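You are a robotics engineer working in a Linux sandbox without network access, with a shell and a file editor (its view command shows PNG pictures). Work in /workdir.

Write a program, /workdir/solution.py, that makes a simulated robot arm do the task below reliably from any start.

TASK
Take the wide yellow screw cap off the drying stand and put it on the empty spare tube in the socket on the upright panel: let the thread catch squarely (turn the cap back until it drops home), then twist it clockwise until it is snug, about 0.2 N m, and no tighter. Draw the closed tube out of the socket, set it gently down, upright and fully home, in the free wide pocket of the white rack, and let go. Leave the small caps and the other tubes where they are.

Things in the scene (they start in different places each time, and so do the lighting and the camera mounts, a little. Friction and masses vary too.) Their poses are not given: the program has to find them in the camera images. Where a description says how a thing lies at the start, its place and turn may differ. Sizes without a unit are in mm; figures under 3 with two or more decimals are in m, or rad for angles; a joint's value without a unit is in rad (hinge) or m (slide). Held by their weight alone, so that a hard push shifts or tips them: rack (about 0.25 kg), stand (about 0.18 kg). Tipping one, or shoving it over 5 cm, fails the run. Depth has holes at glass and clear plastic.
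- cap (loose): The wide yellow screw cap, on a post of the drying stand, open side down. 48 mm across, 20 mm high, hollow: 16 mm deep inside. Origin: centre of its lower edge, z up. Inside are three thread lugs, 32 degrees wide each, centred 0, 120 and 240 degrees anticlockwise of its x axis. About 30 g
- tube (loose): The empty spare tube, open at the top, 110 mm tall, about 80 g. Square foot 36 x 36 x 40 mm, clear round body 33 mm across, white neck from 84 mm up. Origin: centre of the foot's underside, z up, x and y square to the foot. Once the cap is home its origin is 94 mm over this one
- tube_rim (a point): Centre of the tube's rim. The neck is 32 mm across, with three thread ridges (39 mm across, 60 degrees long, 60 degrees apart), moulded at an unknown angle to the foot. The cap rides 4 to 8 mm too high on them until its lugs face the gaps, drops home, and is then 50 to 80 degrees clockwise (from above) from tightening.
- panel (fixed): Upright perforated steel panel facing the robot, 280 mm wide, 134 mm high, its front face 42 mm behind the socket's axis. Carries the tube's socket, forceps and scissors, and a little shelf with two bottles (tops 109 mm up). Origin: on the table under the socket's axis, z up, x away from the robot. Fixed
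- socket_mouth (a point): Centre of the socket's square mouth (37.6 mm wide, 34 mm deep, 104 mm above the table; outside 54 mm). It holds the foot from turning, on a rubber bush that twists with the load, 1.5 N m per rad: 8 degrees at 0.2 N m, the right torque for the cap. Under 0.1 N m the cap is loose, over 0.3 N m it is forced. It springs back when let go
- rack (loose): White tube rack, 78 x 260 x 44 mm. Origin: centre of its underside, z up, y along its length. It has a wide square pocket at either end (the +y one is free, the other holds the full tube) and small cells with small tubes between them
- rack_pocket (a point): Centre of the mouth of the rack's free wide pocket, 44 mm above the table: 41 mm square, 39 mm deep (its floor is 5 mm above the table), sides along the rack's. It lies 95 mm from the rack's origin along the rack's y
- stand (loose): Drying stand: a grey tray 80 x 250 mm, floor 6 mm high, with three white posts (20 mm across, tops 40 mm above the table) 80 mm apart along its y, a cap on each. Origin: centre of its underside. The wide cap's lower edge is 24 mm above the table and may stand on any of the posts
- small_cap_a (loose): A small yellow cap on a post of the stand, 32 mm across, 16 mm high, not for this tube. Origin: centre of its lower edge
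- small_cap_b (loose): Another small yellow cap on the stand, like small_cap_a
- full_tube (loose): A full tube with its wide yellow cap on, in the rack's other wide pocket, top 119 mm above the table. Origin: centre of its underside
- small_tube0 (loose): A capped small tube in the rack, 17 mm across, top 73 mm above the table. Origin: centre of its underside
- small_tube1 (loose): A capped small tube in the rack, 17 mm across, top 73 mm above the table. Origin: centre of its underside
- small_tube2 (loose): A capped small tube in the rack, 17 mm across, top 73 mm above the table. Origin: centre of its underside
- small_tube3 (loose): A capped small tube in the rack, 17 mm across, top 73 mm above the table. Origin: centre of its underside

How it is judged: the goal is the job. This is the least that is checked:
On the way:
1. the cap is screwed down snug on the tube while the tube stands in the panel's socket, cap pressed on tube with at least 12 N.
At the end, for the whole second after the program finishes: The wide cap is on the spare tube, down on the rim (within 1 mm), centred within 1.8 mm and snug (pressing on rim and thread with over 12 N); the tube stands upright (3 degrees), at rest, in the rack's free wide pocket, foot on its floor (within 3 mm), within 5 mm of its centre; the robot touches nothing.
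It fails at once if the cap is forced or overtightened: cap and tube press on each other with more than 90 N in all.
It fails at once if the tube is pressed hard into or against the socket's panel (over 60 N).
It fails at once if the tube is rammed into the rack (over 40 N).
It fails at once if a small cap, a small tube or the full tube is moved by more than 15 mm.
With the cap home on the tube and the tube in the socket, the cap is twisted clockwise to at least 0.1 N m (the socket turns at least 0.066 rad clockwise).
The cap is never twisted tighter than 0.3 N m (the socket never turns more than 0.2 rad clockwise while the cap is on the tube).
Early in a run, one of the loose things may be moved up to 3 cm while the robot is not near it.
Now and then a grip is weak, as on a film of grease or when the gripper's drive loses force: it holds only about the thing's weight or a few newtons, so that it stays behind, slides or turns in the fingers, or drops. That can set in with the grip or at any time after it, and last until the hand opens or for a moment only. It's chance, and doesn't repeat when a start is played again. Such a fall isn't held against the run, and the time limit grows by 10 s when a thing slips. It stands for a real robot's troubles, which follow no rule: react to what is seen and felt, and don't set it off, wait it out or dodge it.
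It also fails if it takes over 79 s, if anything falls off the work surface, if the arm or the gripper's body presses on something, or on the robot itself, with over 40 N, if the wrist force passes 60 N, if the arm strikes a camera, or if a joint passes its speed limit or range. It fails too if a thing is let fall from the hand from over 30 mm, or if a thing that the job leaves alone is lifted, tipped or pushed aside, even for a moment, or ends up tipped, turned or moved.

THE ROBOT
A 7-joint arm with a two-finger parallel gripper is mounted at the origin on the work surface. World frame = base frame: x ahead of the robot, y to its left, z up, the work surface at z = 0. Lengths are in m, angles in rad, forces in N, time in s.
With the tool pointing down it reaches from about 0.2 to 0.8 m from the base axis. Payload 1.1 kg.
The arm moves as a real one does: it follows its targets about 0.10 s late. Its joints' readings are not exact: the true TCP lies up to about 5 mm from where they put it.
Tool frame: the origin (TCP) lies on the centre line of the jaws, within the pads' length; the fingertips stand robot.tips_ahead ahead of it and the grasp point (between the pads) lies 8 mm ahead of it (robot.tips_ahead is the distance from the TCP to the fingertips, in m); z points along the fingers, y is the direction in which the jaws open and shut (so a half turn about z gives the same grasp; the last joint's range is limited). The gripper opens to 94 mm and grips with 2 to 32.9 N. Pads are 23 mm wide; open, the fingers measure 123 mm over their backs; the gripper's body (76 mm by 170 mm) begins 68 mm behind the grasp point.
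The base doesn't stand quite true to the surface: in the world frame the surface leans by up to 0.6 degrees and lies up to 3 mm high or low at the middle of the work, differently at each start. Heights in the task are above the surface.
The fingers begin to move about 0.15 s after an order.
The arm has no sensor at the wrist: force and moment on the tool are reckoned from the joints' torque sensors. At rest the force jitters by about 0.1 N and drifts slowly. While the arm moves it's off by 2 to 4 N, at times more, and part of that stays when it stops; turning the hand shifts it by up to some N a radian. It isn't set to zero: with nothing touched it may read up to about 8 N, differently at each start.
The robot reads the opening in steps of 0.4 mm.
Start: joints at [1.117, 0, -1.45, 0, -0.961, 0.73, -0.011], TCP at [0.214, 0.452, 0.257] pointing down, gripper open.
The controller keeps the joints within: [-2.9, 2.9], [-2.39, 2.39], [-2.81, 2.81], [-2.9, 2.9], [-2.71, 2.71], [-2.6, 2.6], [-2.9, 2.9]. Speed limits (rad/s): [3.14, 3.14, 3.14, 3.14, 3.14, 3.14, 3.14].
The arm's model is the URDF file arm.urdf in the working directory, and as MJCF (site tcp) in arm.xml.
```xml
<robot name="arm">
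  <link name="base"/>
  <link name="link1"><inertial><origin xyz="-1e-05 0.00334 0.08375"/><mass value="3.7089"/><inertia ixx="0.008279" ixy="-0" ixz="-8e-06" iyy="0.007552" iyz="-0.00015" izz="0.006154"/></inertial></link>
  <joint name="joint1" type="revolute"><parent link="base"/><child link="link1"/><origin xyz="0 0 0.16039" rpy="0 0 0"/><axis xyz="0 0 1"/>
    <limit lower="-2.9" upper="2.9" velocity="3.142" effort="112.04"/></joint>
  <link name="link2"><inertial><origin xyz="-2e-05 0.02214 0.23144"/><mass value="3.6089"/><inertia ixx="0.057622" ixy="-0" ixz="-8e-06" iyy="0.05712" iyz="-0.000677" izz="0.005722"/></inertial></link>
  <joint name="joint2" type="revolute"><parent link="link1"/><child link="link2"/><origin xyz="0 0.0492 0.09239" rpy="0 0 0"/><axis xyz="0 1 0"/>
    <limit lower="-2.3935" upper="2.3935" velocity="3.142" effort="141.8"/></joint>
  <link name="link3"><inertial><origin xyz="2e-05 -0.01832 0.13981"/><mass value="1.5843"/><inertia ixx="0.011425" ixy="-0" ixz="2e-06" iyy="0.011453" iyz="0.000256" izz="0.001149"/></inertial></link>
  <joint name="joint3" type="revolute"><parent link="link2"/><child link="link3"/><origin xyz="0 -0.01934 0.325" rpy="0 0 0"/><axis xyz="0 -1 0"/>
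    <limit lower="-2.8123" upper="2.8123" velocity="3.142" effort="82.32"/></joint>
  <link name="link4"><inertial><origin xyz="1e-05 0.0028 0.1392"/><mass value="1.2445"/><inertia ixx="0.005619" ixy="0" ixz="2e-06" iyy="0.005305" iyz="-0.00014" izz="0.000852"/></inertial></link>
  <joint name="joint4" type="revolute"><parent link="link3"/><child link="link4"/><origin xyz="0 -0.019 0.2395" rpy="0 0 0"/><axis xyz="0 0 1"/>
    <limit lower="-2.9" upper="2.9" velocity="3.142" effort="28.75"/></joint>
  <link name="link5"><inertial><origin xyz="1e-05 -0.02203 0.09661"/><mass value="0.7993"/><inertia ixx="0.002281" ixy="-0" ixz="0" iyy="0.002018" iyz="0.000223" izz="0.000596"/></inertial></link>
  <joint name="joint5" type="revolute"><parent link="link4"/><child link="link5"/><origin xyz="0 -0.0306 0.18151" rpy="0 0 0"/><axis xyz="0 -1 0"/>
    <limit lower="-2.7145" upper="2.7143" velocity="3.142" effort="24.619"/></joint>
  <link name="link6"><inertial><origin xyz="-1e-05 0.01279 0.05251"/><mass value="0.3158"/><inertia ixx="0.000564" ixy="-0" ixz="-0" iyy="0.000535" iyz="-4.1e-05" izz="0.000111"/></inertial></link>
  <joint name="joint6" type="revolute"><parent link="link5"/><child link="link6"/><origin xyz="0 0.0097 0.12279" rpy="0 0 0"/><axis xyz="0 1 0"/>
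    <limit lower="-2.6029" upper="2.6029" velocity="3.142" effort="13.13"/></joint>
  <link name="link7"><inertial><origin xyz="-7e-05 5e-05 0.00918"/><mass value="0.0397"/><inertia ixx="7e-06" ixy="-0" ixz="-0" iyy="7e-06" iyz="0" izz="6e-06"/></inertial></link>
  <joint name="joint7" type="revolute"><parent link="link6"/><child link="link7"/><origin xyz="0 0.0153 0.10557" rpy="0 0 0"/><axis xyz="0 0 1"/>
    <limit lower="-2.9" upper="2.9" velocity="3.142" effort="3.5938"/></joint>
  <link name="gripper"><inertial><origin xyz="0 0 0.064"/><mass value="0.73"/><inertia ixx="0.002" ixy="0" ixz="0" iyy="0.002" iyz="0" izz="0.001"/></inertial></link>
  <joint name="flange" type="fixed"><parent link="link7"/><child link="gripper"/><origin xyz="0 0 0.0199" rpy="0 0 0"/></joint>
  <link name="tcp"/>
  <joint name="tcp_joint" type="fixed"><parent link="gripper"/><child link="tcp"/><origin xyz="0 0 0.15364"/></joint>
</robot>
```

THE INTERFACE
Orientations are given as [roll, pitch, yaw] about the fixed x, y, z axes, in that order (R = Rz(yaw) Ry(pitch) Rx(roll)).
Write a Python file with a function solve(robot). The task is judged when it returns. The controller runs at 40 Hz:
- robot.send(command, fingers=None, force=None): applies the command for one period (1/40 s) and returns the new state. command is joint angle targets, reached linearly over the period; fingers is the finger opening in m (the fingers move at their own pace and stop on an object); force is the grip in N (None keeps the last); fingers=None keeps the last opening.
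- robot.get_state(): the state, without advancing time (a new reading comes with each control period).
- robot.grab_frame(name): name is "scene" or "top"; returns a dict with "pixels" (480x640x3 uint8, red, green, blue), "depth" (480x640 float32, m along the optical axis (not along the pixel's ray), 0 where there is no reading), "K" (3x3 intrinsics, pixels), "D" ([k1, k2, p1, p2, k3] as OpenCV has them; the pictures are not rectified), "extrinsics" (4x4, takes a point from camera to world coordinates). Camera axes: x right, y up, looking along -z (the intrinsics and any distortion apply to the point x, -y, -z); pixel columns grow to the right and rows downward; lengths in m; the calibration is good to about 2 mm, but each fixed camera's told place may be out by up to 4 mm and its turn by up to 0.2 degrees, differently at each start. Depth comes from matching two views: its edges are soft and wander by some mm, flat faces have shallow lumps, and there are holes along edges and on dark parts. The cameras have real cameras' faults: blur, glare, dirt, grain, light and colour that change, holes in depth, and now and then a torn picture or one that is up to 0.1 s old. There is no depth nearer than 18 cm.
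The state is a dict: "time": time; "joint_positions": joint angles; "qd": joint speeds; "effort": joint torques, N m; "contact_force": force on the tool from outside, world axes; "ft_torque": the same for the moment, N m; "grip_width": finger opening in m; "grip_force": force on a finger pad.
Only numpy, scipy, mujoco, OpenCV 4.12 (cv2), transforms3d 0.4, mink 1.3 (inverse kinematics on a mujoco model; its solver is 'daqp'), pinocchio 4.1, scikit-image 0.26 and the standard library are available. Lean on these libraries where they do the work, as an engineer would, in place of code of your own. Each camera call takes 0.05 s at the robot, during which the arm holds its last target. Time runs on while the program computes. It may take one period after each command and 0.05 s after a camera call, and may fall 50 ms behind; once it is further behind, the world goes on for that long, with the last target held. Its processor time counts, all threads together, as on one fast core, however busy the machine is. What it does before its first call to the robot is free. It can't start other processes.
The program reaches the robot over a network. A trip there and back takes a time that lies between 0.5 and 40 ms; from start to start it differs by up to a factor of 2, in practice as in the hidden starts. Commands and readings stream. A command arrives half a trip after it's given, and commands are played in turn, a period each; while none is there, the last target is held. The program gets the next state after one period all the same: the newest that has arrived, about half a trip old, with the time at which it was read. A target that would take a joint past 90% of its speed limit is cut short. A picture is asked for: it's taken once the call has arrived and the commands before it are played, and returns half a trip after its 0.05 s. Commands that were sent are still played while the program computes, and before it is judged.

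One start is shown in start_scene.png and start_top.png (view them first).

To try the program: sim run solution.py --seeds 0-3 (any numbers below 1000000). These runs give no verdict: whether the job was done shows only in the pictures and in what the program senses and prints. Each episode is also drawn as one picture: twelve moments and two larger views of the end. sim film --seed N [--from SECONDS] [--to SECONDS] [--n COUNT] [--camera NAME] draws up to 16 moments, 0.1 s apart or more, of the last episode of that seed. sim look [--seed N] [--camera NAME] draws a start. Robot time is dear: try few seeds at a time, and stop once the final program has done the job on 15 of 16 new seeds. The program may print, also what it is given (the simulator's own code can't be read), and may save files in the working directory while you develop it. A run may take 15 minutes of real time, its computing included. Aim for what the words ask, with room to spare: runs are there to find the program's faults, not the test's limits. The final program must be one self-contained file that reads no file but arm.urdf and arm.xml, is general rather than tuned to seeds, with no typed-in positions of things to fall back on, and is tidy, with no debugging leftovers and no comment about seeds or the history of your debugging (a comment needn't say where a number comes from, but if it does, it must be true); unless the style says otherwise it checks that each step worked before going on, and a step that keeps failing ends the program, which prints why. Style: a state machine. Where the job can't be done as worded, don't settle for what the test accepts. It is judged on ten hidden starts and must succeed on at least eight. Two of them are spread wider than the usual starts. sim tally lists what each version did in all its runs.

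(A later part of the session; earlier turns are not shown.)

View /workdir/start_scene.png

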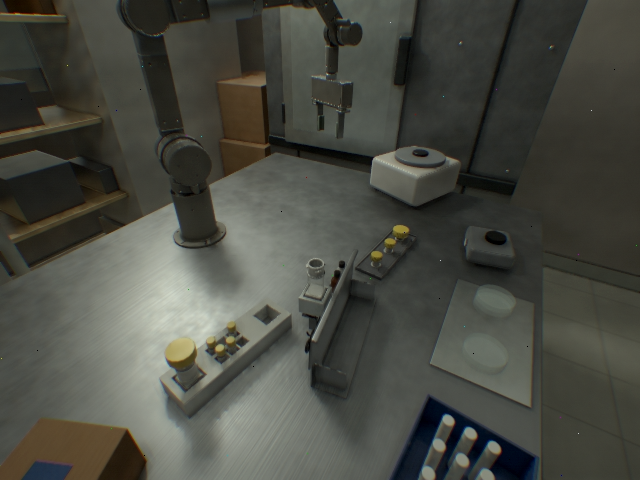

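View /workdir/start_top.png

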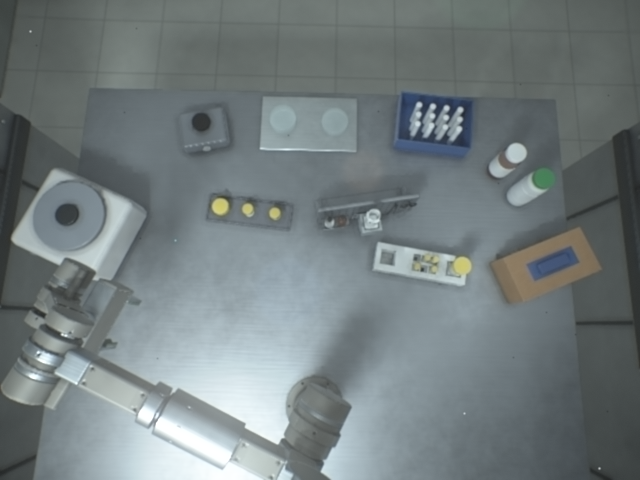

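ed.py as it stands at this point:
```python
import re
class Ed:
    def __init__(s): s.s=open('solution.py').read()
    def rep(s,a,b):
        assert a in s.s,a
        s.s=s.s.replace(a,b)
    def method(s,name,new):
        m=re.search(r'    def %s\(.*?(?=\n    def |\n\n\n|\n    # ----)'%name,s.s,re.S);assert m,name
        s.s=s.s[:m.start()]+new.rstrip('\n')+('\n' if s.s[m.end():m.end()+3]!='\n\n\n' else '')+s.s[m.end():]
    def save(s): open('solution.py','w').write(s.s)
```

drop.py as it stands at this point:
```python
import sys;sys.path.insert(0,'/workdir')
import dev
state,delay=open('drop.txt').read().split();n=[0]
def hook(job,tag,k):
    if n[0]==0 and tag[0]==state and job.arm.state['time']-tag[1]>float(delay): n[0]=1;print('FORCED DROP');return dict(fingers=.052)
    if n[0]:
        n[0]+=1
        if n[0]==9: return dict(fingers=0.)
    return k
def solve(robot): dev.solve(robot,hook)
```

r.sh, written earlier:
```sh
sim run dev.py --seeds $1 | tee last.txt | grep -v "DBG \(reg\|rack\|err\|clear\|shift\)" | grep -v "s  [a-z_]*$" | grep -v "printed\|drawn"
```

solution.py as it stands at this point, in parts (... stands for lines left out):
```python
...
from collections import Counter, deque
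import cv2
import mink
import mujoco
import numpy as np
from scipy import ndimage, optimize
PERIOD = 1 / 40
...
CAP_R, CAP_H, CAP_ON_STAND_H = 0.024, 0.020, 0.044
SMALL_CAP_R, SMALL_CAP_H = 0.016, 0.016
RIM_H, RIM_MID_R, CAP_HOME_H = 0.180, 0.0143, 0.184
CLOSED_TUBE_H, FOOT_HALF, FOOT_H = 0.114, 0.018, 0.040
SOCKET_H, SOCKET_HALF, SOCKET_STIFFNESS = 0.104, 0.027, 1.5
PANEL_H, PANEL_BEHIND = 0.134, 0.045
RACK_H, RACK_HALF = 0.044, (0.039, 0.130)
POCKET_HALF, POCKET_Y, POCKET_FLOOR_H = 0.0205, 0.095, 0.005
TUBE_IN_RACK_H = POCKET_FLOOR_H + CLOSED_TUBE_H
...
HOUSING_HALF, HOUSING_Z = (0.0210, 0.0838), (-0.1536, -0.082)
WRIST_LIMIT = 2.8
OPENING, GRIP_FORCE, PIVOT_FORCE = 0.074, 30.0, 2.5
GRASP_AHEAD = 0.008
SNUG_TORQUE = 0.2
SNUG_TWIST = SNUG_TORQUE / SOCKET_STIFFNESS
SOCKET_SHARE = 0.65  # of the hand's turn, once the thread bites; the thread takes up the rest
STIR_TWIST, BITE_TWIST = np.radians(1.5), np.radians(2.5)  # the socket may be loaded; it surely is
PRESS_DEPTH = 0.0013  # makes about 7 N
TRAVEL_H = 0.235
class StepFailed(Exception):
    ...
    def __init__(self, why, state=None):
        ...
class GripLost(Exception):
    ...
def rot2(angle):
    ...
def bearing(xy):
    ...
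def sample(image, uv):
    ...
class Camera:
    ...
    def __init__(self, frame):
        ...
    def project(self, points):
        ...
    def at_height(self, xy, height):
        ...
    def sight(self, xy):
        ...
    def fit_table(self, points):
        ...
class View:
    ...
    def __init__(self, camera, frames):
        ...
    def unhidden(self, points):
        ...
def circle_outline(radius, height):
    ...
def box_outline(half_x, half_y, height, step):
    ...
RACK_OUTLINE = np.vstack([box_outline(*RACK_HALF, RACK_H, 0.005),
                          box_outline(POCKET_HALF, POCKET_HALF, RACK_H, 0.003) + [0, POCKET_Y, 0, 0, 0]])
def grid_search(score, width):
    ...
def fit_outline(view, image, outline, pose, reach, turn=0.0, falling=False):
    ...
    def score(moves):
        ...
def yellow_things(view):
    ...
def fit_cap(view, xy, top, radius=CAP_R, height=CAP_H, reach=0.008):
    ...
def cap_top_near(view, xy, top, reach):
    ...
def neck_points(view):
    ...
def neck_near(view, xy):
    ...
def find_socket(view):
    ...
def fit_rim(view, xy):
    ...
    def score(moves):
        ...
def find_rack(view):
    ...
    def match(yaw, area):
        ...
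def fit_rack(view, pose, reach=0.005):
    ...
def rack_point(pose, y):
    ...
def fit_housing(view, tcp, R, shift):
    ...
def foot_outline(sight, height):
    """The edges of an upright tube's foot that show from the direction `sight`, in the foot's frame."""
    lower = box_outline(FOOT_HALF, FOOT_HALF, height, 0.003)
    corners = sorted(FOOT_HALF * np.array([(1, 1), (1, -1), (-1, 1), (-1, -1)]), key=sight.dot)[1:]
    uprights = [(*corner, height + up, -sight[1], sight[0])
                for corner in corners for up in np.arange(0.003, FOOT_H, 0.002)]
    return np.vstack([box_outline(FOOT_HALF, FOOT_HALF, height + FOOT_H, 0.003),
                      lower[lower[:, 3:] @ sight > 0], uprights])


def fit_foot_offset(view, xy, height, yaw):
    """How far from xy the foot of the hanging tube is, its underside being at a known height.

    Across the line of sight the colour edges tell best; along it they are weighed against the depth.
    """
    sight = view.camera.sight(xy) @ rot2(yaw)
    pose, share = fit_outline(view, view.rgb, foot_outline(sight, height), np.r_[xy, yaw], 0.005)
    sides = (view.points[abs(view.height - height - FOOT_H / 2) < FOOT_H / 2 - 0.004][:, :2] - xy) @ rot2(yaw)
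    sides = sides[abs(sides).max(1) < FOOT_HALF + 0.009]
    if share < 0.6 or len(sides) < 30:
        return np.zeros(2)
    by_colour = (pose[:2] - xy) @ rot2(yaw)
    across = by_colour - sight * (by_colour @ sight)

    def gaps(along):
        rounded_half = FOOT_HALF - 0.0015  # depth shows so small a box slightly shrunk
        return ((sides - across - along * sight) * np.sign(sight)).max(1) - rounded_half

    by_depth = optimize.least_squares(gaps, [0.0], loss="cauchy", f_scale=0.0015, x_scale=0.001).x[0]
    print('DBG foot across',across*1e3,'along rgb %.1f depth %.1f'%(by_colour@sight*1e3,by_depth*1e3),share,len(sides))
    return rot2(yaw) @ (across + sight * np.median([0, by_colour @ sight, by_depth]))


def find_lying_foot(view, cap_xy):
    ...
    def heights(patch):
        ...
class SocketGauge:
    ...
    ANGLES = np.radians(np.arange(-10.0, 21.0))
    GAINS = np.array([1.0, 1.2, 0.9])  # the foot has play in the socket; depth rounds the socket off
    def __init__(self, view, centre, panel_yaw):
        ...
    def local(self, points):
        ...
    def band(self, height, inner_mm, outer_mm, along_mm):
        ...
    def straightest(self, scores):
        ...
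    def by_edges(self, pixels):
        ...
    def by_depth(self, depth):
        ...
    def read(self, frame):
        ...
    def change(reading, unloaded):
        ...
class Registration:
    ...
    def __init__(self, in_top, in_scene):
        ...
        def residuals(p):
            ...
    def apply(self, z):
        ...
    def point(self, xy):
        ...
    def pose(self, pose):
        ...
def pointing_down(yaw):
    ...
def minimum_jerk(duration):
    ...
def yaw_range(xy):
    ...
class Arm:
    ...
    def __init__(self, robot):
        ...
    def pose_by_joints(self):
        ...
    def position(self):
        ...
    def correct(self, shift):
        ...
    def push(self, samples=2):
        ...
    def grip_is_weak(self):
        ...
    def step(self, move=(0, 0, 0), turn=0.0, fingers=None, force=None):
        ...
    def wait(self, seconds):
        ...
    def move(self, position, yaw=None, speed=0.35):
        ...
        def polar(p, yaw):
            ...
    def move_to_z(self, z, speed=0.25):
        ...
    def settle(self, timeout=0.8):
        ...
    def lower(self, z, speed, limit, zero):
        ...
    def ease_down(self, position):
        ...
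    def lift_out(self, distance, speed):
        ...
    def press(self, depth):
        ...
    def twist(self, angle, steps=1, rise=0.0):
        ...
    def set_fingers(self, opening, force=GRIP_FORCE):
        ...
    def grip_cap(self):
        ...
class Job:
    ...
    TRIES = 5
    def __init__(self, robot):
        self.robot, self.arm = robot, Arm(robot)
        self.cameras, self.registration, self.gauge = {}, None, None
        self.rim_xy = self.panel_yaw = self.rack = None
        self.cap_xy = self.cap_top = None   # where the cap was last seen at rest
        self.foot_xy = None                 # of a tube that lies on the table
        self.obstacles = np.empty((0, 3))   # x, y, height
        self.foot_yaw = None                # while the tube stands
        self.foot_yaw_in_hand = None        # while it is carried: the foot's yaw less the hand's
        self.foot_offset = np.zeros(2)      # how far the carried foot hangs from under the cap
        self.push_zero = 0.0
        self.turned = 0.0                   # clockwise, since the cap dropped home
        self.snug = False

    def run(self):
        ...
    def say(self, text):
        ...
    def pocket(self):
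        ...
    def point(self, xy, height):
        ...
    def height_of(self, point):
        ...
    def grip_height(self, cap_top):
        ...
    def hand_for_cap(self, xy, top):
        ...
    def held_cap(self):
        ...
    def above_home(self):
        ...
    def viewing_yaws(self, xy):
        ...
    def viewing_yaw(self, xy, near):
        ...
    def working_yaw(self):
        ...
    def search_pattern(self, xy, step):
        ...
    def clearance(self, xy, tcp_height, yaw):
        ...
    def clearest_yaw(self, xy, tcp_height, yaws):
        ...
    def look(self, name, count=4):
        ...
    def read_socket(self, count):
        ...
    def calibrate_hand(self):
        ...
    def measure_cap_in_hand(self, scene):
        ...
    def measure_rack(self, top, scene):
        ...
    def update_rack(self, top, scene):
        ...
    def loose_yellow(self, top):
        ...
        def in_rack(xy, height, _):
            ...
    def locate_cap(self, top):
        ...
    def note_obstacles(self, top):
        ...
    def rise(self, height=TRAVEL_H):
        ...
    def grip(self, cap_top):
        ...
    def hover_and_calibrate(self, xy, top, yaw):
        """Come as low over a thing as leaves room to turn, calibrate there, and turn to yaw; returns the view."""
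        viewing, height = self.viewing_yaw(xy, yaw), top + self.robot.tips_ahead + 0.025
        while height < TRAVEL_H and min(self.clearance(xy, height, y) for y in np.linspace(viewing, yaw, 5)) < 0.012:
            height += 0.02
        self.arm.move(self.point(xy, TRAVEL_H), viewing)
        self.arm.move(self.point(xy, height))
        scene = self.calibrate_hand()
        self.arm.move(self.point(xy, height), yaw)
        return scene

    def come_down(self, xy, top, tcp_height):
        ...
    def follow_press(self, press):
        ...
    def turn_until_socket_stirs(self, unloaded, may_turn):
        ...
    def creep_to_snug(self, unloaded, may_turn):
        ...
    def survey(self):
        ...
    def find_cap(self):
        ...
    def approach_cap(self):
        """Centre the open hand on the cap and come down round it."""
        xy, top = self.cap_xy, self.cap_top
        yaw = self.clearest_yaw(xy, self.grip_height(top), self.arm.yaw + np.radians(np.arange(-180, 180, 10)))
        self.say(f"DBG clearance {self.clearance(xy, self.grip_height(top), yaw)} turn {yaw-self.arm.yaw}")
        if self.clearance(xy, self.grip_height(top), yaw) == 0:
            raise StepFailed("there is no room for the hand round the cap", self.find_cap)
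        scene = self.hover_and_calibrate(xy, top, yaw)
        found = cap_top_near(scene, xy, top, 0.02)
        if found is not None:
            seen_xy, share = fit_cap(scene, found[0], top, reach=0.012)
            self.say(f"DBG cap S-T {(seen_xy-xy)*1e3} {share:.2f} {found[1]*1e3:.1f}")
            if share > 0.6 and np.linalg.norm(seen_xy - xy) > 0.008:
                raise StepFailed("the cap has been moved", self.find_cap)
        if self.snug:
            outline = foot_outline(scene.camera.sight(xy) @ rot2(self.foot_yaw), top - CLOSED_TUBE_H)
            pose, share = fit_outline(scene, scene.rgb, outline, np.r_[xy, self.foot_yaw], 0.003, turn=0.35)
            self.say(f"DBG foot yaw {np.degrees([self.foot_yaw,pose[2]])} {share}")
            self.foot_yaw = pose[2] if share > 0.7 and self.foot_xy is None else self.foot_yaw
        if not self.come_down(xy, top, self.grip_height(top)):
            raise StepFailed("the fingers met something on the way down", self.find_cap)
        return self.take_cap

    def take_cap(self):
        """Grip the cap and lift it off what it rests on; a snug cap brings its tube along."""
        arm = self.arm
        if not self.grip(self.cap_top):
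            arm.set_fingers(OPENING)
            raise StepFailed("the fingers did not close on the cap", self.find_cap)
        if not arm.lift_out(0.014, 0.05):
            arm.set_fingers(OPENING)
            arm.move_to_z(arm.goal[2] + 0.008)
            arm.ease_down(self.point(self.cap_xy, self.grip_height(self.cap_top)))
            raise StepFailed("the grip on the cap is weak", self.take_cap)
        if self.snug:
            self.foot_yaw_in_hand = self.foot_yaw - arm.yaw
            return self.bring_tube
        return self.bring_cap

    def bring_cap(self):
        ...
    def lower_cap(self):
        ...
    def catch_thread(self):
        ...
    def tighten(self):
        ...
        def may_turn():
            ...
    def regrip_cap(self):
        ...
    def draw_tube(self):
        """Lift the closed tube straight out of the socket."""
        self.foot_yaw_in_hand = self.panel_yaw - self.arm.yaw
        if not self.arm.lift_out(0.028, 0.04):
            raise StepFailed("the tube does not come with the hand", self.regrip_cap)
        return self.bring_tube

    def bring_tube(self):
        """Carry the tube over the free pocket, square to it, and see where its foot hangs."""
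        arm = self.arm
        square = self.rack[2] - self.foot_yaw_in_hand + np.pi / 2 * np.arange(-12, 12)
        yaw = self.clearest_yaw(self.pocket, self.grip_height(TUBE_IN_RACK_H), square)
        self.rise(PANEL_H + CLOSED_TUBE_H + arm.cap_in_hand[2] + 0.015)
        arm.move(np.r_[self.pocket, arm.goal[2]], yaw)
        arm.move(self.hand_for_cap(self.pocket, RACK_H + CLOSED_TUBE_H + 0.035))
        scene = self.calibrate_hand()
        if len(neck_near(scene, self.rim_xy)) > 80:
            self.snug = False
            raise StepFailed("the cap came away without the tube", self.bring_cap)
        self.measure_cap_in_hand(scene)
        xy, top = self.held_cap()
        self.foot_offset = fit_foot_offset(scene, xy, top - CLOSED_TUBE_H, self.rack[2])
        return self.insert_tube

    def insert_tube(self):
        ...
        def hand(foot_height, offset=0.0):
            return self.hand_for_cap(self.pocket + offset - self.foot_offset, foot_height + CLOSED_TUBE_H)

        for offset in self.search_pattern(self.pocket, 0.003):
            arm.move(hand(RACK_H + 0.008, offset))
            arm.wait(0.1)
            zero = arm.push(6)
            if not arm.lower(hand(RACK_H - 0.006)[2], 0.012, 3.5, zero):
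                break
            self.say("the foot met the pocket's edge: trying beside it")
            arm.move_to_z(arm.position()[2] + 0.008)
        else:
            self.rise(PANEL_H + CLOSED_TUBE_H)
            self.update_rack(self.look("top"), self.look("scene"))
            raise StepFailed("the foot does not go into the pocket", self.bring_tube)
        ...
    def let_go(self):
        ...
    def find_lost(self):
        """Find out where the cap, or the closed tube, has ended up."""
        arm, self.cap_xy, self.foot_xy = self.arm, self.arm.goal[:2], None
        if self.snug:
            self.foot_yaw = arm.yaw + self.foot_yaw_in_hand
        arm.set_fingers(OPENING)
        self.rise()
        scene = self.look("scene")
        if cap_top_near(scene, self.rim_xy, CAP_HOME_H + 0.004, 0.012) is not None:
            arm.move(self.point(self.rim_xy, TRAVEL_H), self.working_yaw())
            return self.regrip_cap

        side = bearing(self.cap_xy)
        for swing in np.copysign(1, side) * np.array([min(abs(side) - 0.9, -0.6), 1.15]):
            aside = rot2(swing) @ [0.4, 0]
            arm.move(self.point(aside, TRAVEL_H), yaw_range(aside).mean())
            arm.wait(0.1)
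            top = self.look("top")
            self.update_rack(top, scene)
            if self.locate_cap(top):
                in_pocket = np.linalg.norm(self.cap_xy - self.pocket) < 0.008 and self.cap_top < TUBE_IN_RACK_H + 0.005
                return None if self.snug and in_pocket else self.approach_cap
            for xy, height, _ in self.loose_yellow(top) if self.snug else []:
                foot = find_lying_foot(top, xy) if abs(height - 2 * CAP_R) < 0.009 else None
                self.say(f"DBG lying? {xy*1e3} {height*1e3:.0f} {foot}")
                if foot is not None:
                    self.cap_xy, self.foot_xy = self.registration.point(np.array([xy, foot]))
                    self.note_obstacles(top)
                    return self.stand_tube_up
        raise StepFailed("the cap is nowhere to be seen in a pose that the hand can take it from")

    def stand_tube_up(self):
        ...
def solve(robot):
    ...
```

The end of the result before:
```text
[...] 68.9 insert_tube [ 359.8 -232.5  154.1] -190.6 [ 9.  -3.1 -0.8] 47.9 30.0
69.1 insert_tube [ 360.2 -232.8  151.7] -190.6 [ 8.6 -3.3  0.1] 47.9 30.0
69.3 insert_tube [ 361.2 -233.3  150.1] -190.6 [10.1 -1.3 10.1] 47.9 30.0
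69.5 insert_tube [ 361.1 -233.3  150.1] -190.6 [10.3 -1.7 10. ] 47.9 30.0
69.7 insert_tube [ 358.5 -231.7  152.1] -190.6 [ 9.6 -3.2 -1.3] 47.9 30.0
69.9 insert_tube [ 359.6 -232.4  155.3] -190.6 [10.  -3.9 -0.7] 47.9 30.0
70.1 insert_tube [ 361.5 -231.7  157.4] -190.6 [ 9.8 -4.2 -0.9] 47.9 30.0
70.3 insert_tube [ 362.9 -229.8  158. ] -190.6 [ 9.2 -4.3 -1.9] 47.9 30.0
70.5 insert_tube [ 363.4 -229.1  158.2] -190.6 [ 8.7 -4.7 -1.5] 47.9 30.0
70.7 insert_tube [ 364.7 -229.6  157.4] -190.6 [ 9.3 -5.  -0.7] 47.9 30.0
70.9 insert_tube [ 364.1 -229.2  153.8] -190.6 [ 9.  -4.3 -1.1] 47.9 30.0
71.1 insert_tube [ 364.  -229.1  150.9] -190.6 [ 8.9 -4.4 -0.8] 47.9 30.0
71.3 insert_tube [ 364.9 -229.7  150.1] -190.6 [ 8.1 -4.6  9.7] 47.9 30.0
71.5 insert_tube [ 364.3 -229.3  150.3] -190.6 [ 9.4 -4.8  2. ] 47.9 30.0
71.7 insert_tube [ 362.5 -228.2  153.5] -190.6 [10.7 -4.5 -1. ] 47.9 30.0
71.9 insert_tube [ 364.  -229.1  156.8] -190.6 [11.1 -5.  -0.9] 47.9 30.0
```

```bash
cd /workdir && python -c "
import cv2,pickle,numpy as np,solution as S
a=cv2.imread('pics/film_58_20.png');c=cv2.resize(a[880:1080,730:900],None,fx=5,fy=5,interpolation=cv2.INTER_CUBIC)
v=pickle.load(open('data/v_224592.pkl','rb'))
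uv=v.camera.project(np.array([.42,-.27,.04])).astype(int);t=cv2.resize(v.rgb[uv[1]-70:uv[1]+70,uv[0]-70:uv[0]+70,::-1].astype(np.uint8),(1000,1000),interpolation=cv2.INTER_CUBIC)
cv2.imwrite('p.png',np.hstack([c,t]))
r=S.find_rack(v);print(r, None if r is None else (np.degrees(S.fit_rack(v,r)[0][2]),S.rack_point(S.fit_rack(v,r)[0],.095)))
"; sim film --seed 20 --from 44 --to 62 --n 12 --camera scene
```

View /workdir/p.png

```text
[ 0.386     -0.322      0.2443461] (np.float64(14.0), array([ 0.36276742, -0.23169691]))
picture: /workdir/pics/part_1_20.png
```

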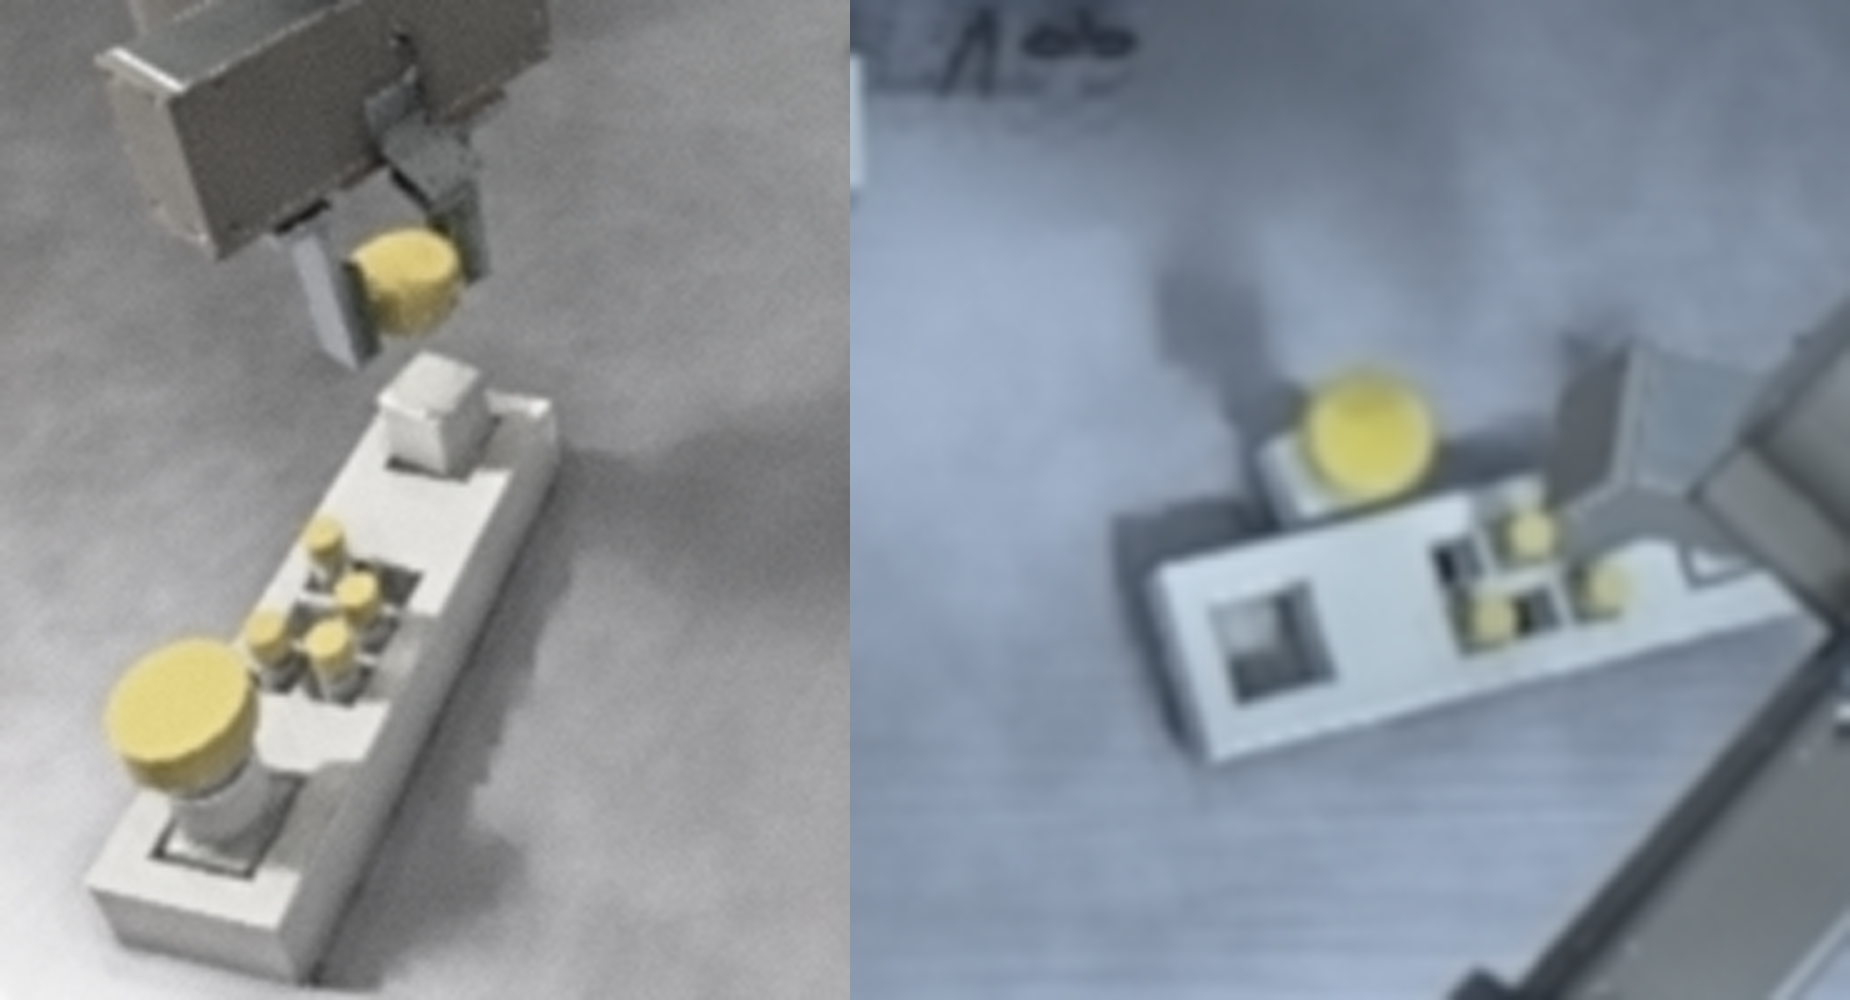

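```bash
cd /workdir && python - <<'E'
s=open('dev.py').read()
s=s.replace("        return v\n    arm.step","        if tag[0]=='bring_tube' and name=='scene': hang[:]=[v]\n        return v\n    arm.step").replace("shots=[]","shots=[];hang=[]")
s=s.replace("        say(t)\n","        if t=='insert_tube': pickle.dump((hang[0],job.held_cap(),job.rack),open('data/h_%d.pkl'%(abs(job.cameras['top'].origin[0])*1e6),'wb'))\n        say(t)\n")
open('dev.py','w').write(s)
E
sh r.sh 21-23
```

```text
seed 21: ran (40.81 s, 0.24 s of it while the program computed)
  peaks (forces smoothed over 0.04 s; joint_speed as a share of its limit): {'wrist_N': 13.35, 'joint_speed': 0.57}
      0.0 s  DBG cap at [404. 248.] 42.3
      1.9 s  DBG cap at [404. 248.] 42.5
      4.9 s  DBG cap S-T [0. 1.] 1.00 43.6
     11.7 s  DBG held dz -1.6 doubt 1.6
     11.7 s  DBG held tool [-2.2 -0.2  0.8] 0.83
     14.2 s  DBG rest 6.3
     16.7 s  DBG home 0.2 from 7.3
     20.2 s  DBG   creep -229.8 [ 0.4  0.6 -0.1]
     21.6 s  DBG   creep -246.0 [5.6 2.4 1.5]
     22.1 s  DBG   creep -248.5 [6.4 3.1 1.8]
     22.6 s  DBG   creep -251.0 [6.7 3.  2.6]
     23.1 s  DBG   creep -253.5 [10.1  4.4  3.2]
     23.6 s  DBG   creep -256.0 [10.9  5.3  5.7]
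     24.1 s  DBG   creep -256.8 [10.1  5.2  5.8]
     25.3 s  turned 76 degrees to 0.20 N m (0.20 N m by the socket's spring back)
     27.8 s  DBG cap on tube dz 1.1
     33.9 s  DBG held dz 0.9 doubt 0.8
     33.9 s  DBG held tool [ 2.2 -1.  -0.5] 0.56
    DBG foot across [0.8 0.7] along rgb -3.7 depth -0.8 0.8943089430894309 277
     37.7 s  DBG foot -0.1
     39.2 s  DBG final dz -0.4
    log 242873
    WEAK []
seed 22: ran (41.15 s, 0.17 s of it while the program computed)
  peaks (forces smoothed over 0.04 s; joint_speed as a share of its limit): {'wrist_N': 20.96, 'joint_speed': 0.57}
      0.0 s  DBG cap at [496.4 398.9] 45.0
      2.2 s  DBG cap at [496.5 399. ] 44.8
      5.8 s  DBG cap S-T [-0.5  0.7] 1.00 43.1
     13.2 s  DBG held dz -0.9 doubt 1.5
     13.2 s  DBG held tool [-3.3 -1.3  0.2] 0.81
     16.2 s  DBG rest -0.0
     16.2 s  DBG home -0.0 from -0.0
     22.1 s  DBG   creep -289.3 [2.7 3.5 3. ]
     22.7 s  DBG   creep -291.8 [3.9 5.  2.9]
     23.2 s  DBG   creep -294.3 [4.3 5.9 4.4]
     23.8 s  DBG   creep -296.8 [5.2 6.2 3.6]
     24.4 s  DBG   creep -297.7 [5.8 6.6 4.1]
     25.7 s  turned 84 degrees to 0.15 N m (0.23 N m by the socket's spring back)
     28.1 s  DBG cap on tube dz -1.6
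     34.2 s  DBG held dz -1.4 doubt 1.1
     34.2 s  DBG held tool [ 1.6 -0.4  0.9] 0.62
    DBG foot across [-0.6 -0.5] along rgb -5.1 depth -2.5 0.983739837398374 249
     37.9 s  DBG foot -0.2
     39.5 s  DBG final dz -0.8
    log 210675
    WEAK []
seed 23: ran (48.43 s, 0.22 s of it while the program computed)
  peaks (forces smoothed over 0.04 s; joint_speed as a share of its limit): {'wrist_N': 15.15, 'joint_speed': 0.57}
      0.0 s  DBG cap at [ 453.6 -249.9] 43.9
      3.9 s  DBG cap at [ 453.5 -249.9] 44.6
      8.2 s  DBG cap S-T [-0.6 -0.1] 0.94 43.5
     14.6 s  DBG held dz -0.3 doubt 1.3
     14.6 s  DBG held tool [-3.  -0.9  0. ] 0.83
     17.4 s  DBG rest 3.1
     17.8 s  DBG back -0.9
     18.1 s  DBG back -3.4
     18.4 s  DBG back -4.0
     18.6 s  DBG back -4.5
     18.9 s  DBG back -1.4
     22.3 s  DBG home 0.6 from 7.8
     23.6 s  DBG   creep -134.2 [ 1.2  2.3 -0.3]
     25.1 s  DBG   creep -150.4 [-0.2  0.7  1.7]
     26.3 s  DBG   creep -161.2 [0.4 0.7 0.6]
     26.9 s  DBG   creep -163.9 [0.7 1.3 0.3]
     29.2 s  DBG   creep -190.9 [3.7 1.5 2.6]
     29.8 s  DBG   creep -193.4 [5.  2.6 4.3]
     30.4 s  DBG   creep -195.9 [6.5 4.5 5.1]
     30.9 s  DBG   creep -198.4 [8.  6.  5.9]
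     31.5 s  DBG   creep -199.5 [8.4 6.3 7. ]
     32.8 s  turned 76 degrees to 0.20 N m (0.24 N m by the socket's spring back)
     34.8 s  DBG cap on tube dz -0.2
     41.4 s  DBG held dz 1.7 doubt 2.9
     41.4 s  DBG held tool [-3.2 -1.3 -0.5] 0.71
    DBG foot across [-0.1 -0. ] along rgb 4.8 depth 0.9 1.0 105
     45.2 s  DBG foot 0.0
     46.8 s  DBG final dz -0.7
    log 218362
    WEAK []
3 run
```

```bash
cd /workdir && cat > fy.py <<'E'
import pickle,glob,time,numpy as np,solution as S
from solution import *
np.set_printoptions(precision=1,suppress=True,linewidth=200)
def fit_foot_yaw(view, xy, height):
    camera=view.camera
    yaws=np.radians(np.arange(0,90,2.0)); shifts=np.mgrid[-4:5,-4:5].reshape(2,-1).T*.0012
    sc=[]
    for yaw in yaws:
        o=foot_outline(camera.sight(xy)@rot2(yaw),height); R=rot2(yaw)
        P=camera.at_height(xy+o[:,:2]@R.T,o[:,2])
        uv=camera.project(P)
        n=camera.project(P+np.c_[o[:,3:]@R.T,np.zeros(len(o))]*1e-3)-uv
        t3=np.where((abs(o[:,2]-height-FOOT_H/2)<FOOT_H/2-1e-4)[:,None],[0,0,1.],np.c_[o[:,3:]@rot2(np.pi/2).T@R.T,np.zeros(len(o))])
        t=camera.project(P+t3*1e-3)-uv;n=t[:,::-1]*[1,-1];n/=np.linalg.norm(n,axis=1,keepdims=True)
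        d=camera.project(camera.at_height(xy+shifts,height))-camera.project(camera.at_height(xy,height))
        g=uv[None]+d[:,None]
        e=np.linalg.norm(sample(view.rgb,g+.7*n)-sample(view.rgb,g-.7*n),axis=-1)
        sc.append(np.sqrt(e).mean(1).max())
    sc=np.array(sc);return np.degrees(yaws[sc.argmax()]),sc
for f in glob.glob('data/h_*'):
    v,(xy,top),rack=pickle.load(open(f,'rb'));h=top-CLOSED_TUBE_H
    t=time.time();y,sc=fit_foot_yaw(v,xy,h);print(f,'true',np.degrees(rack[2])%90,'got',y,'%.3f'%(time.time()-t),sc.max()/np.median(sc))
    for st in (-40,-30,-20,-10,0,10,20,30,40):
        p=np.r_[xy,rack[2]+np.radians(st)]
        for _ in range(2):
            p,_=fit_outline(v,v.rgb,foot_outline(v.camera.sight(xy)@rot2(p[2]),h),np.r_[xy,p[2]],.004,turn=.4)
        print('%.0f'%np.degrees(p[2]-rack[2]),end=' ')
    print()
E
python fy.py
```

```text
data/h_242873.pkl true 78.951746083226 got 84.0 0.123 1.1969322
-85 -0 -1 -1 -1 -1 -1 -1 4 
data/h_210675.pkl true 9.490555586366357 got 14.0 0.137 1.1826478
-31 -30 5 5 4 4 4 4 36 
data/h_218362.pkl true 81.9429029666397 got 88.0 0.136 1.2146064
-84 14 5 6 5 5 5 21 21
```

```bash
cd /workdir && cat > fy2.py <<'E'
import pickle,glob,time,numpy as np,solution as S,cv2
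from solution import *
rows=[]
for f in glob.glob('data/h_*'):
    v,(xy,top),rack=pickle.load(open(f,'rb'));h=top-CLOSED_TUBE_H;row=[]
    c=v.camera.project(v.camera.at_height(xy,h+.02)).astype(int);N=35;Z=7
    for turn in (None,0,.2):
        im=cv2.resize(v.rgb[c[1]-N:c[1]+N,c[0]-N:c[0]+N,::-1].astype(np.uint8),None,fx=Z,fy=Z,interpolation=cv2.INTER_CUBIC)
        if turn is not None:
            o=foot_outline(v.camera.sight(xy)@rot2(rack[2]),h)
            p,_=fit_outline(v,v.rgb,o,np.r_[xy,rack[2]],.005,turn=turn)
            for u in (v.camera.project(v.camera.at_height(p[:2]+o[:,:2]@rot2(p[2]).T,o[:,2]))-c+N+.5)*Z: cv2.circle(im,tuple(u.astype(int)),1,(0,0,255),-1)
        row.append(im)
    rows.append(np.hstack(row))
cv2.imwrite('p.png',np.vstack(rows))
E
python fy2.py
```

View /workdir/p.png

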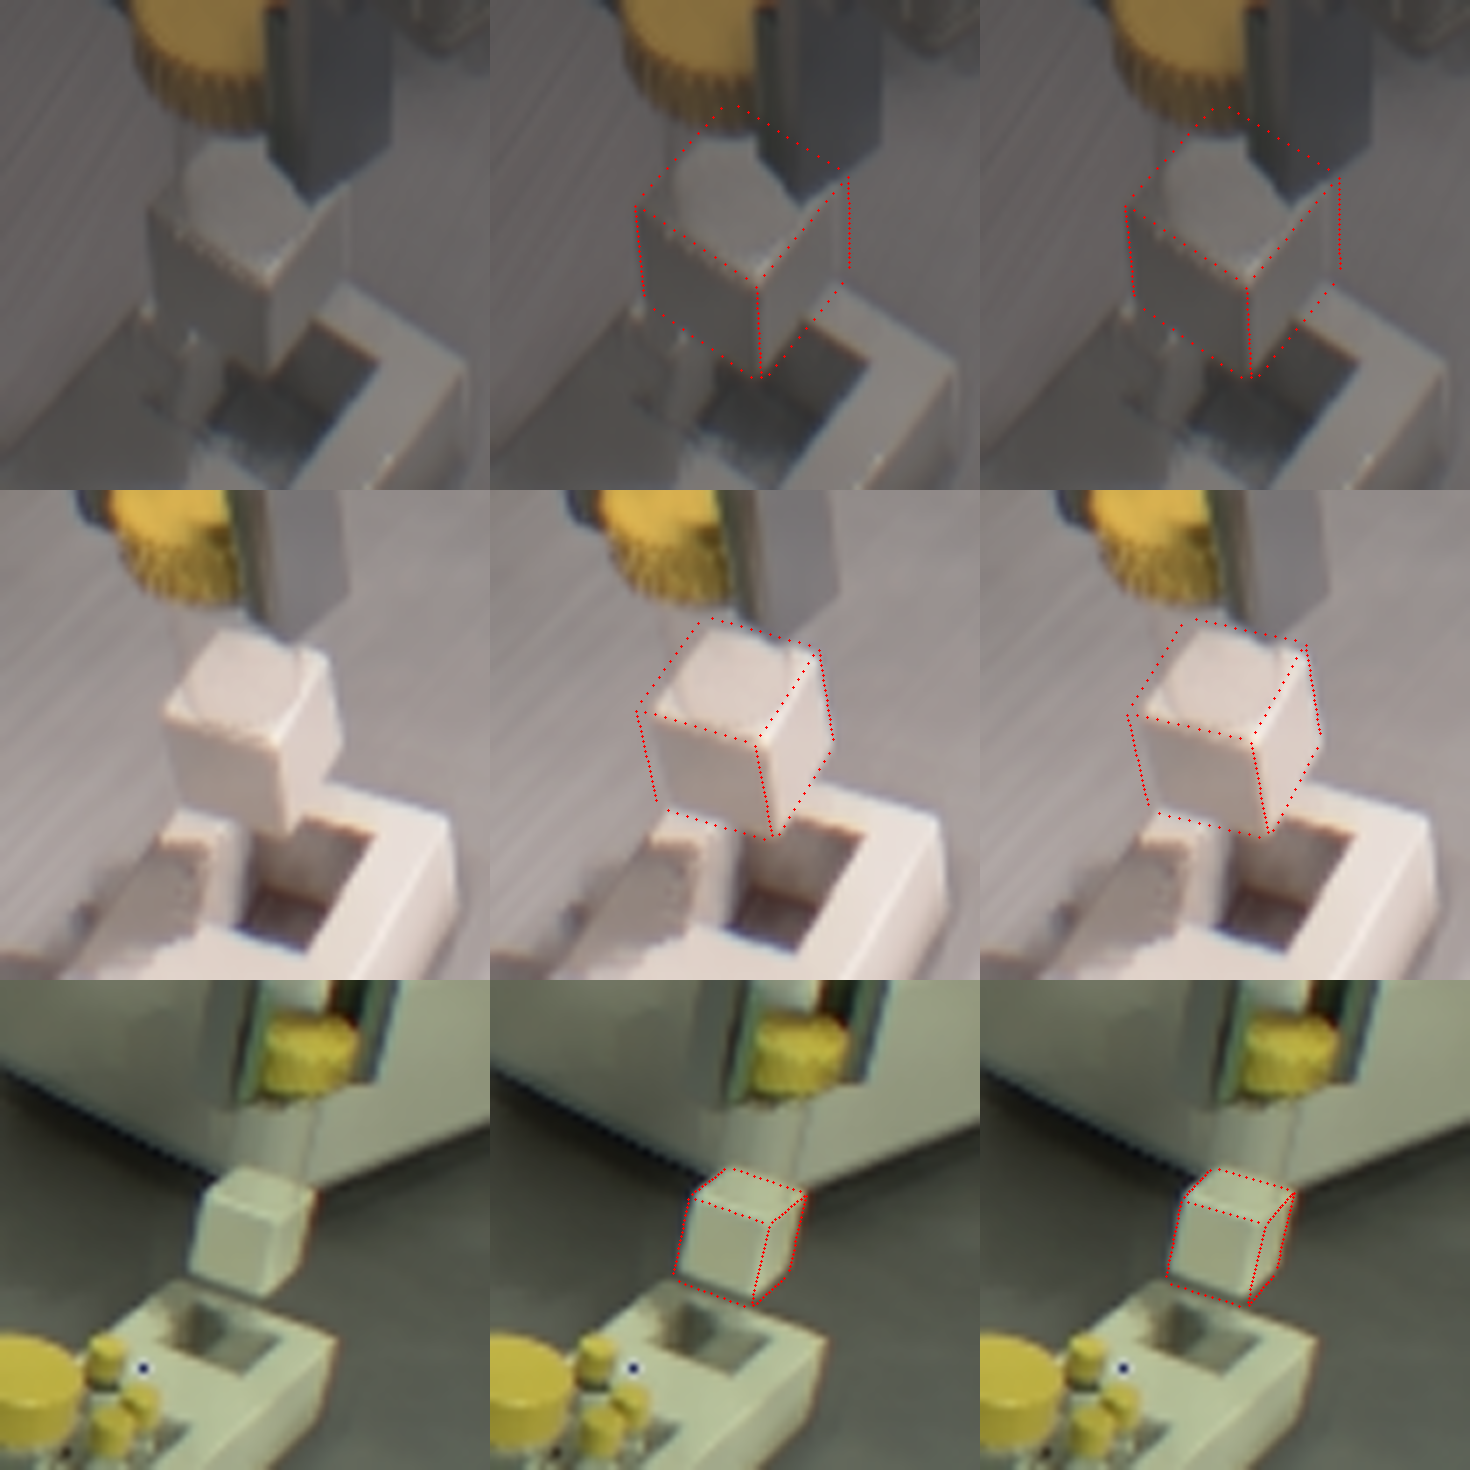

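```bash
cd /workdir && cat > fy3.py <<'E'
import pickle,glob,time,numpy as np,solution as S
from solution import *
np.set_printoptions(precision=1,suppress=True,linewidth=200)
def fo(sight,height,H,C,far):
    lower = box_outline(H, H, height, 0.003)
    corners = sorted(C * np.array([(1, 1), (1, -1), (-1, 1), (-1, -1)]), key=sight.dot)[1:]
    uprights = [(*corner, height + up, -sight[1], sight[0]) for corner in corners for up in np.arange(0.003, FOOT_H, 0.002)]
    up=box_outline(H, H, height + FOOT_H, 0.003)
    return np.vstack([up if far else up[up[:,3:]@sight>0],lower[lower[:, 3:] @ sight > 0], uprights])
for H,C,far in((.018,.018,1),(.018,.0168,1),(.0175,.0168,1),(.017,.0165,1),(.017,.0165,0),(.0165,.016,1)):
  print(H,C,far)
  for f in sorted(glob.glob('data/h_*')):
    v,(xy,top),rack=pickle.load(open(f,'rb'));h=top-CLOSED_TUBE_H
    for st in (-40,-30,-20,-10,0,10,20,30,40):
        p=np.r_[xy,rack[2]+np.radians(st)]
        for _ in range(2):
            p,_=fit_outline(v,v.rgb,fo(v.camera.sight(xy)@rot2(p[2]),h,H,C,far),np.r_[xy,p[2]],.005,turn=.4)
        print('%4.0f'%((np.degrees(p[2]-rack[2])+45)%90-45),end=' ')
    p,_=fit_outline(v,v.rgb,fo(v.camera.sight(xy)@rot2(rack[2]),h,H,C,far),np.r_[xy,rack[2]],.005)
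    print('  along,across',(p[:2]-xy)@rot2(bearing(v.camera.sight(xy)))*1e3)
E
python fy3.py
```

```text
0.018 0.018 1
 -31  -30    5    5    4    4    4    5   36   along,across [-5.1 -0.8]
   6    7    5    7    5    5    5   21   21   along,across [ 4.8 -0.1]
   5   27   -1   -1   -1   -1   -1   -1    4   along,across [-3.7  1. ]
0.018 0.0168 1
 -23   -2    1    1    2    2    2    2   41   along,across [-1.7  0.9]
  20   21   -1   -3   -3   -3   -3    7    6   along,across [ 5. -0.]
  16    3    2    2    3    3    3    3    2   along,across [-3.5  0.2]
0.0175 0.0168 1
 -22   -1    1    2    2    2    2    2   41   along,across [-1.9  1. ]
  20    6   -1   -3   -3   -4   -3   18    8   along,across [ 5.2 -0.4]
  15    3    2    2    2    3    2    1    2   along,across [-2.5  0.2]
0.017 0.0165 1
  43   -0    1    1    1    1    1    2   43   along,across [-3.6  0.7]
  20   -5   -3   -5   -5   -5   -4   16   17   along,across [-1.4  0.4]
  12    6    6    5    5    6    6    5    5   along,across [-2.8  0.4]
0.017 0.0165 0
  -2   -2    2    2    2    2    2    2    2   along,across [-4.5  0.7]
  20   21   -3   -5   -5   -5   -5   13   12   along,across [-3.1  0.4]
  10    6    6    6    6    6    6    5    5   along,across [-2.8  0.4]
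0.0165 0.016 1
  45    2    1    1    1    1    1    0   45   along,across [-3.5  0.9]
 -41   -7   -7   -7   -7   -7   -7    9    8   along,across [-1.4  0.4]
   9   38    6    6    5    6    7    7    4   along,across [-2.8 -1.1]
```

```bash
cd /workdir && python - <<'E'
from ed import Ed
e=Ed()
e.rep("""    corners = sorted(FOOT_HALF * np.array([(1, 1), (1, -1), (-1, 1), (-1, -1)]), key=sight.dot)[1:]
""","""    rounded = FOOT_HALF - 0.0012
    corners = sorted(rounded * np.array([(1, 1), (1, -1), (-1, 1), (-1, -1)]), key=sight.dot)[1:]
""")
e.rep("def fit_foot_offset(",'''def fit_foot_turn(view, xy, height, yaw):
    """How far the hanging tube's foot is turned from yaw: what most fits from different starts agree on."""
    def squared_off(angle):
        return (angle + np.pi / 4) % (np.pi / 2) - np.pi / 4

    fits = yaw + np.radians(np.arange(-45, 45, 15))
    for index in 2 * list(range(len(fits))):
        outline = foot_outline(view.camera.sight(xy) @ rot2(fits[index]), height)
        fits[index] = fit_outline(view, view.rgb, outline, np.r_[xy, fits[index]], 0.005, turn=0.4)[0][2]
    return squared_off(min(fits, key=lambda fit: np.sqrt(abs(squared_off(fits - fit))).sum()) - yaw)


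def fit_foot_offset(''')
i=e.s.index("        if self.snug:\n            outline = foot_outline");j=e.s.index("        if not self.come_down(xy, top, self.grip")
e.s=e.s[:i]+e.s[j:]
e.rep("""        self.foot_offset = fit_foot_offset(scene""","""        if self.foot_may_have_turned:
            self.foot_may_have_turned = False
            turn = fit_foot_turn(scene, xy, top - CLOSED_TUBE_H, self.rack[2])
            self.say(f"the foot hangs {np.degrees(turn):.0f} degrees off square")
            self.foot_yaw_in_hand += turn
            if abs(turn) > np.radians(4):
                return self.bring_tube
        self.foot_offset = fit_foot_offset(scene""")
e.rep("""        self.rise(PANEL_H + CLOSED_TUBE_H + arm.cap_in_hand[2] + 0.015)
        arm.move(np.r_[self.pocket, arm.goal[2]], yaw)
        arm.move(self.hand_for_cap(self.pocket, RACK_H + CLOSED_TUBE_H + 0.035))
""","""        if np.linalg.norm(arm.goal[:2] - self.pocket) > 0.02:
            self.rise(PANEL_H + CLOSED_TUBE_H + arm.cap_in_hand[2] + 0.015)
            arm.move(np.r_[self.pocket, arm.goal[2]], yaw)
        else:
            self.rise(RACK_H + CLOSED_TUBE_H + 0.02)
        arm.move(self.hand_for_cap(self.pocket, RACK_H + CLOSED_TUBE_H + 0.035), yaw)
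""")
e.rep("""            raise StepFailed("the foot does not go into the pocket\"""","""            self.foot_may_have_turned = True
            raise StepFailed("the foot does not go into the pocket\"""")
e.rep("""        arm, self.cap_xy, self.foot_xy = self.arm, self.arm.goal[:2], None
        if self.snug:
            self.foot_yaw = arm.yaw + self.foot_yaw_in_hand
""","""        arm, self.cap_xy = self.arm, self.arm.goal[:2]
        if self.snug:
            self.foot_yaw, self.foot_may_have_turned = arm.yaw + self.foot_yaw_in_hand, True
""")
e.rep("""        self.foot_yaw_in_hand = None        # while it is carried: the foot's yaw less the hand's
""","""        self.foot_yaw_in_hand = 0.0         # while it is carried: the foot's yaw less the hand's
        self.foot_may_have_turned = False
""")
e.rep("""        self.foot_yaw_in_hand = self.panel_yaw - self.arm.yaw
""","""        self.foot_yaw_in_hand, self.foot_may_have_turned = self.panel_yaw - self.arm.yaw, False
""")
e.rep("""        self.arm.move(self.point(xy, height), yaw)
        return scene""","""        if abs(yaw - viewing) > 1e-3:
            self.arm.move(self.point(xy, height), yaw)
        return scene""")
e.save()
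E
python - <<'E'
import pickle,glob,time,numpy as np
import sys;sys.path.insert(0,'/workdir')
from solution import *
for f in sorted(glob.glob('/workdir/data/h_*')):
    v,(xy,top),rack=pickle.load(open(f,'rb'));h=top-CLOSED_TUBE_H;t=time.time()
    print([round(np.degrees(fit_foot_turn(v,xy,h,rack[2]+np.radians(d)))+d) for d in (-35,-20,-7,0,9,17,33)],(time.time()-t)/7, fit_foot_offset(v,xy,h,rack[2])*1e3)
E
cd /workdir; echo bring_tube 1.5 > drop.txt; sim run drop.py --seeds 20 | grep -v "DBG \(reg\|rack\|clear\|shift\|  creep\)"
```

```text
DBG foot across [0.74240336 0.55946545] along rgb -1.7 depth -1.8 0.983739837398374 249
[2, 2, 2, 2, 2, 2, 2] 0.3017533506665911 [-0.625  1.875]
DBG foot across [-0.04633543 -0.01706445] along rgb 5.0 depth 0.9 1.0 105
[6, 6, -1, -3, -3, -2, -3] 0.14702936581202916 [ 0.13930966 -0.88088241]
DBG foot across [0.16272286 0.13959179] along rgb -3.5 depth -0.8 0.8943089430894309 277
[2, 2, 2, 3, 2, 2, 2] 0.14623488698686873 [-0.20430707  0.79435213]
seed 20: ran (45.94 s, 0.31 s of it while the program computed)
  peaks (forces smoothed over 0.04 s; joint_speed as a share of its limit): {'wrist_N': 13.01, 'joint_speed': 0.53}
  printed:
      0.0 s  survey
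      0.0 s  DBG cap at [413.7 238. ] 44.1
      0.0 s  find_cap
      2.0 s  DBG cap at [413.6 238. ] 45.4
      2.0 s  approach_cap
      5.3 s  DBG cap S-T [0.7 0.3] 0.90 42.8
      7.0 s  take_cap
      8.4 s  bring_cap
     11.9 s  DBG held dz -0.8 doubt 1.5
     11.9 s  DBG held tool [-3.6 -0.9  0.2] 0.81
     12.3 s  lower_cap
     14.5 s  DBG rest 5.3
     14.5 s  catch_thread
     17.6 s  DBG home -0.0 from 7.0
     17.6 s  tighten
     26.7 s  turned 70 degrees to 0.12 N m (0.16 N m by the socket's spring back)
     26.7 s  tighten failed: the cap is not snug yet
     26.7 s  regrip_cap
     29.0 s  DBG cap on tube dz -0.5
     30.3 s  tighten
     34.2 s  turned 10 degrees to 0.21 N m (0.22 N m by the socket's spring back)
     34.2 s  regrip_cap
     36.0 s  DBG cap on tube dz 0.2
     37.7 s  draw_tube
     38.9 s  bring_tube
    FORCED DROP
     40.9 s  bring_tube failed: the cap slipped out of the fingers
     40.9 s  find_lost
     44.2 s  DBG cap at [ 365.3 -232.8] 118.4
     44.2 s  done
    log 224592
    WEAK [(38.3, 30.0, 'draw_tube')]
seed 20 drawn, picture: /workdir/pics/film_62_20.png
1 run
```

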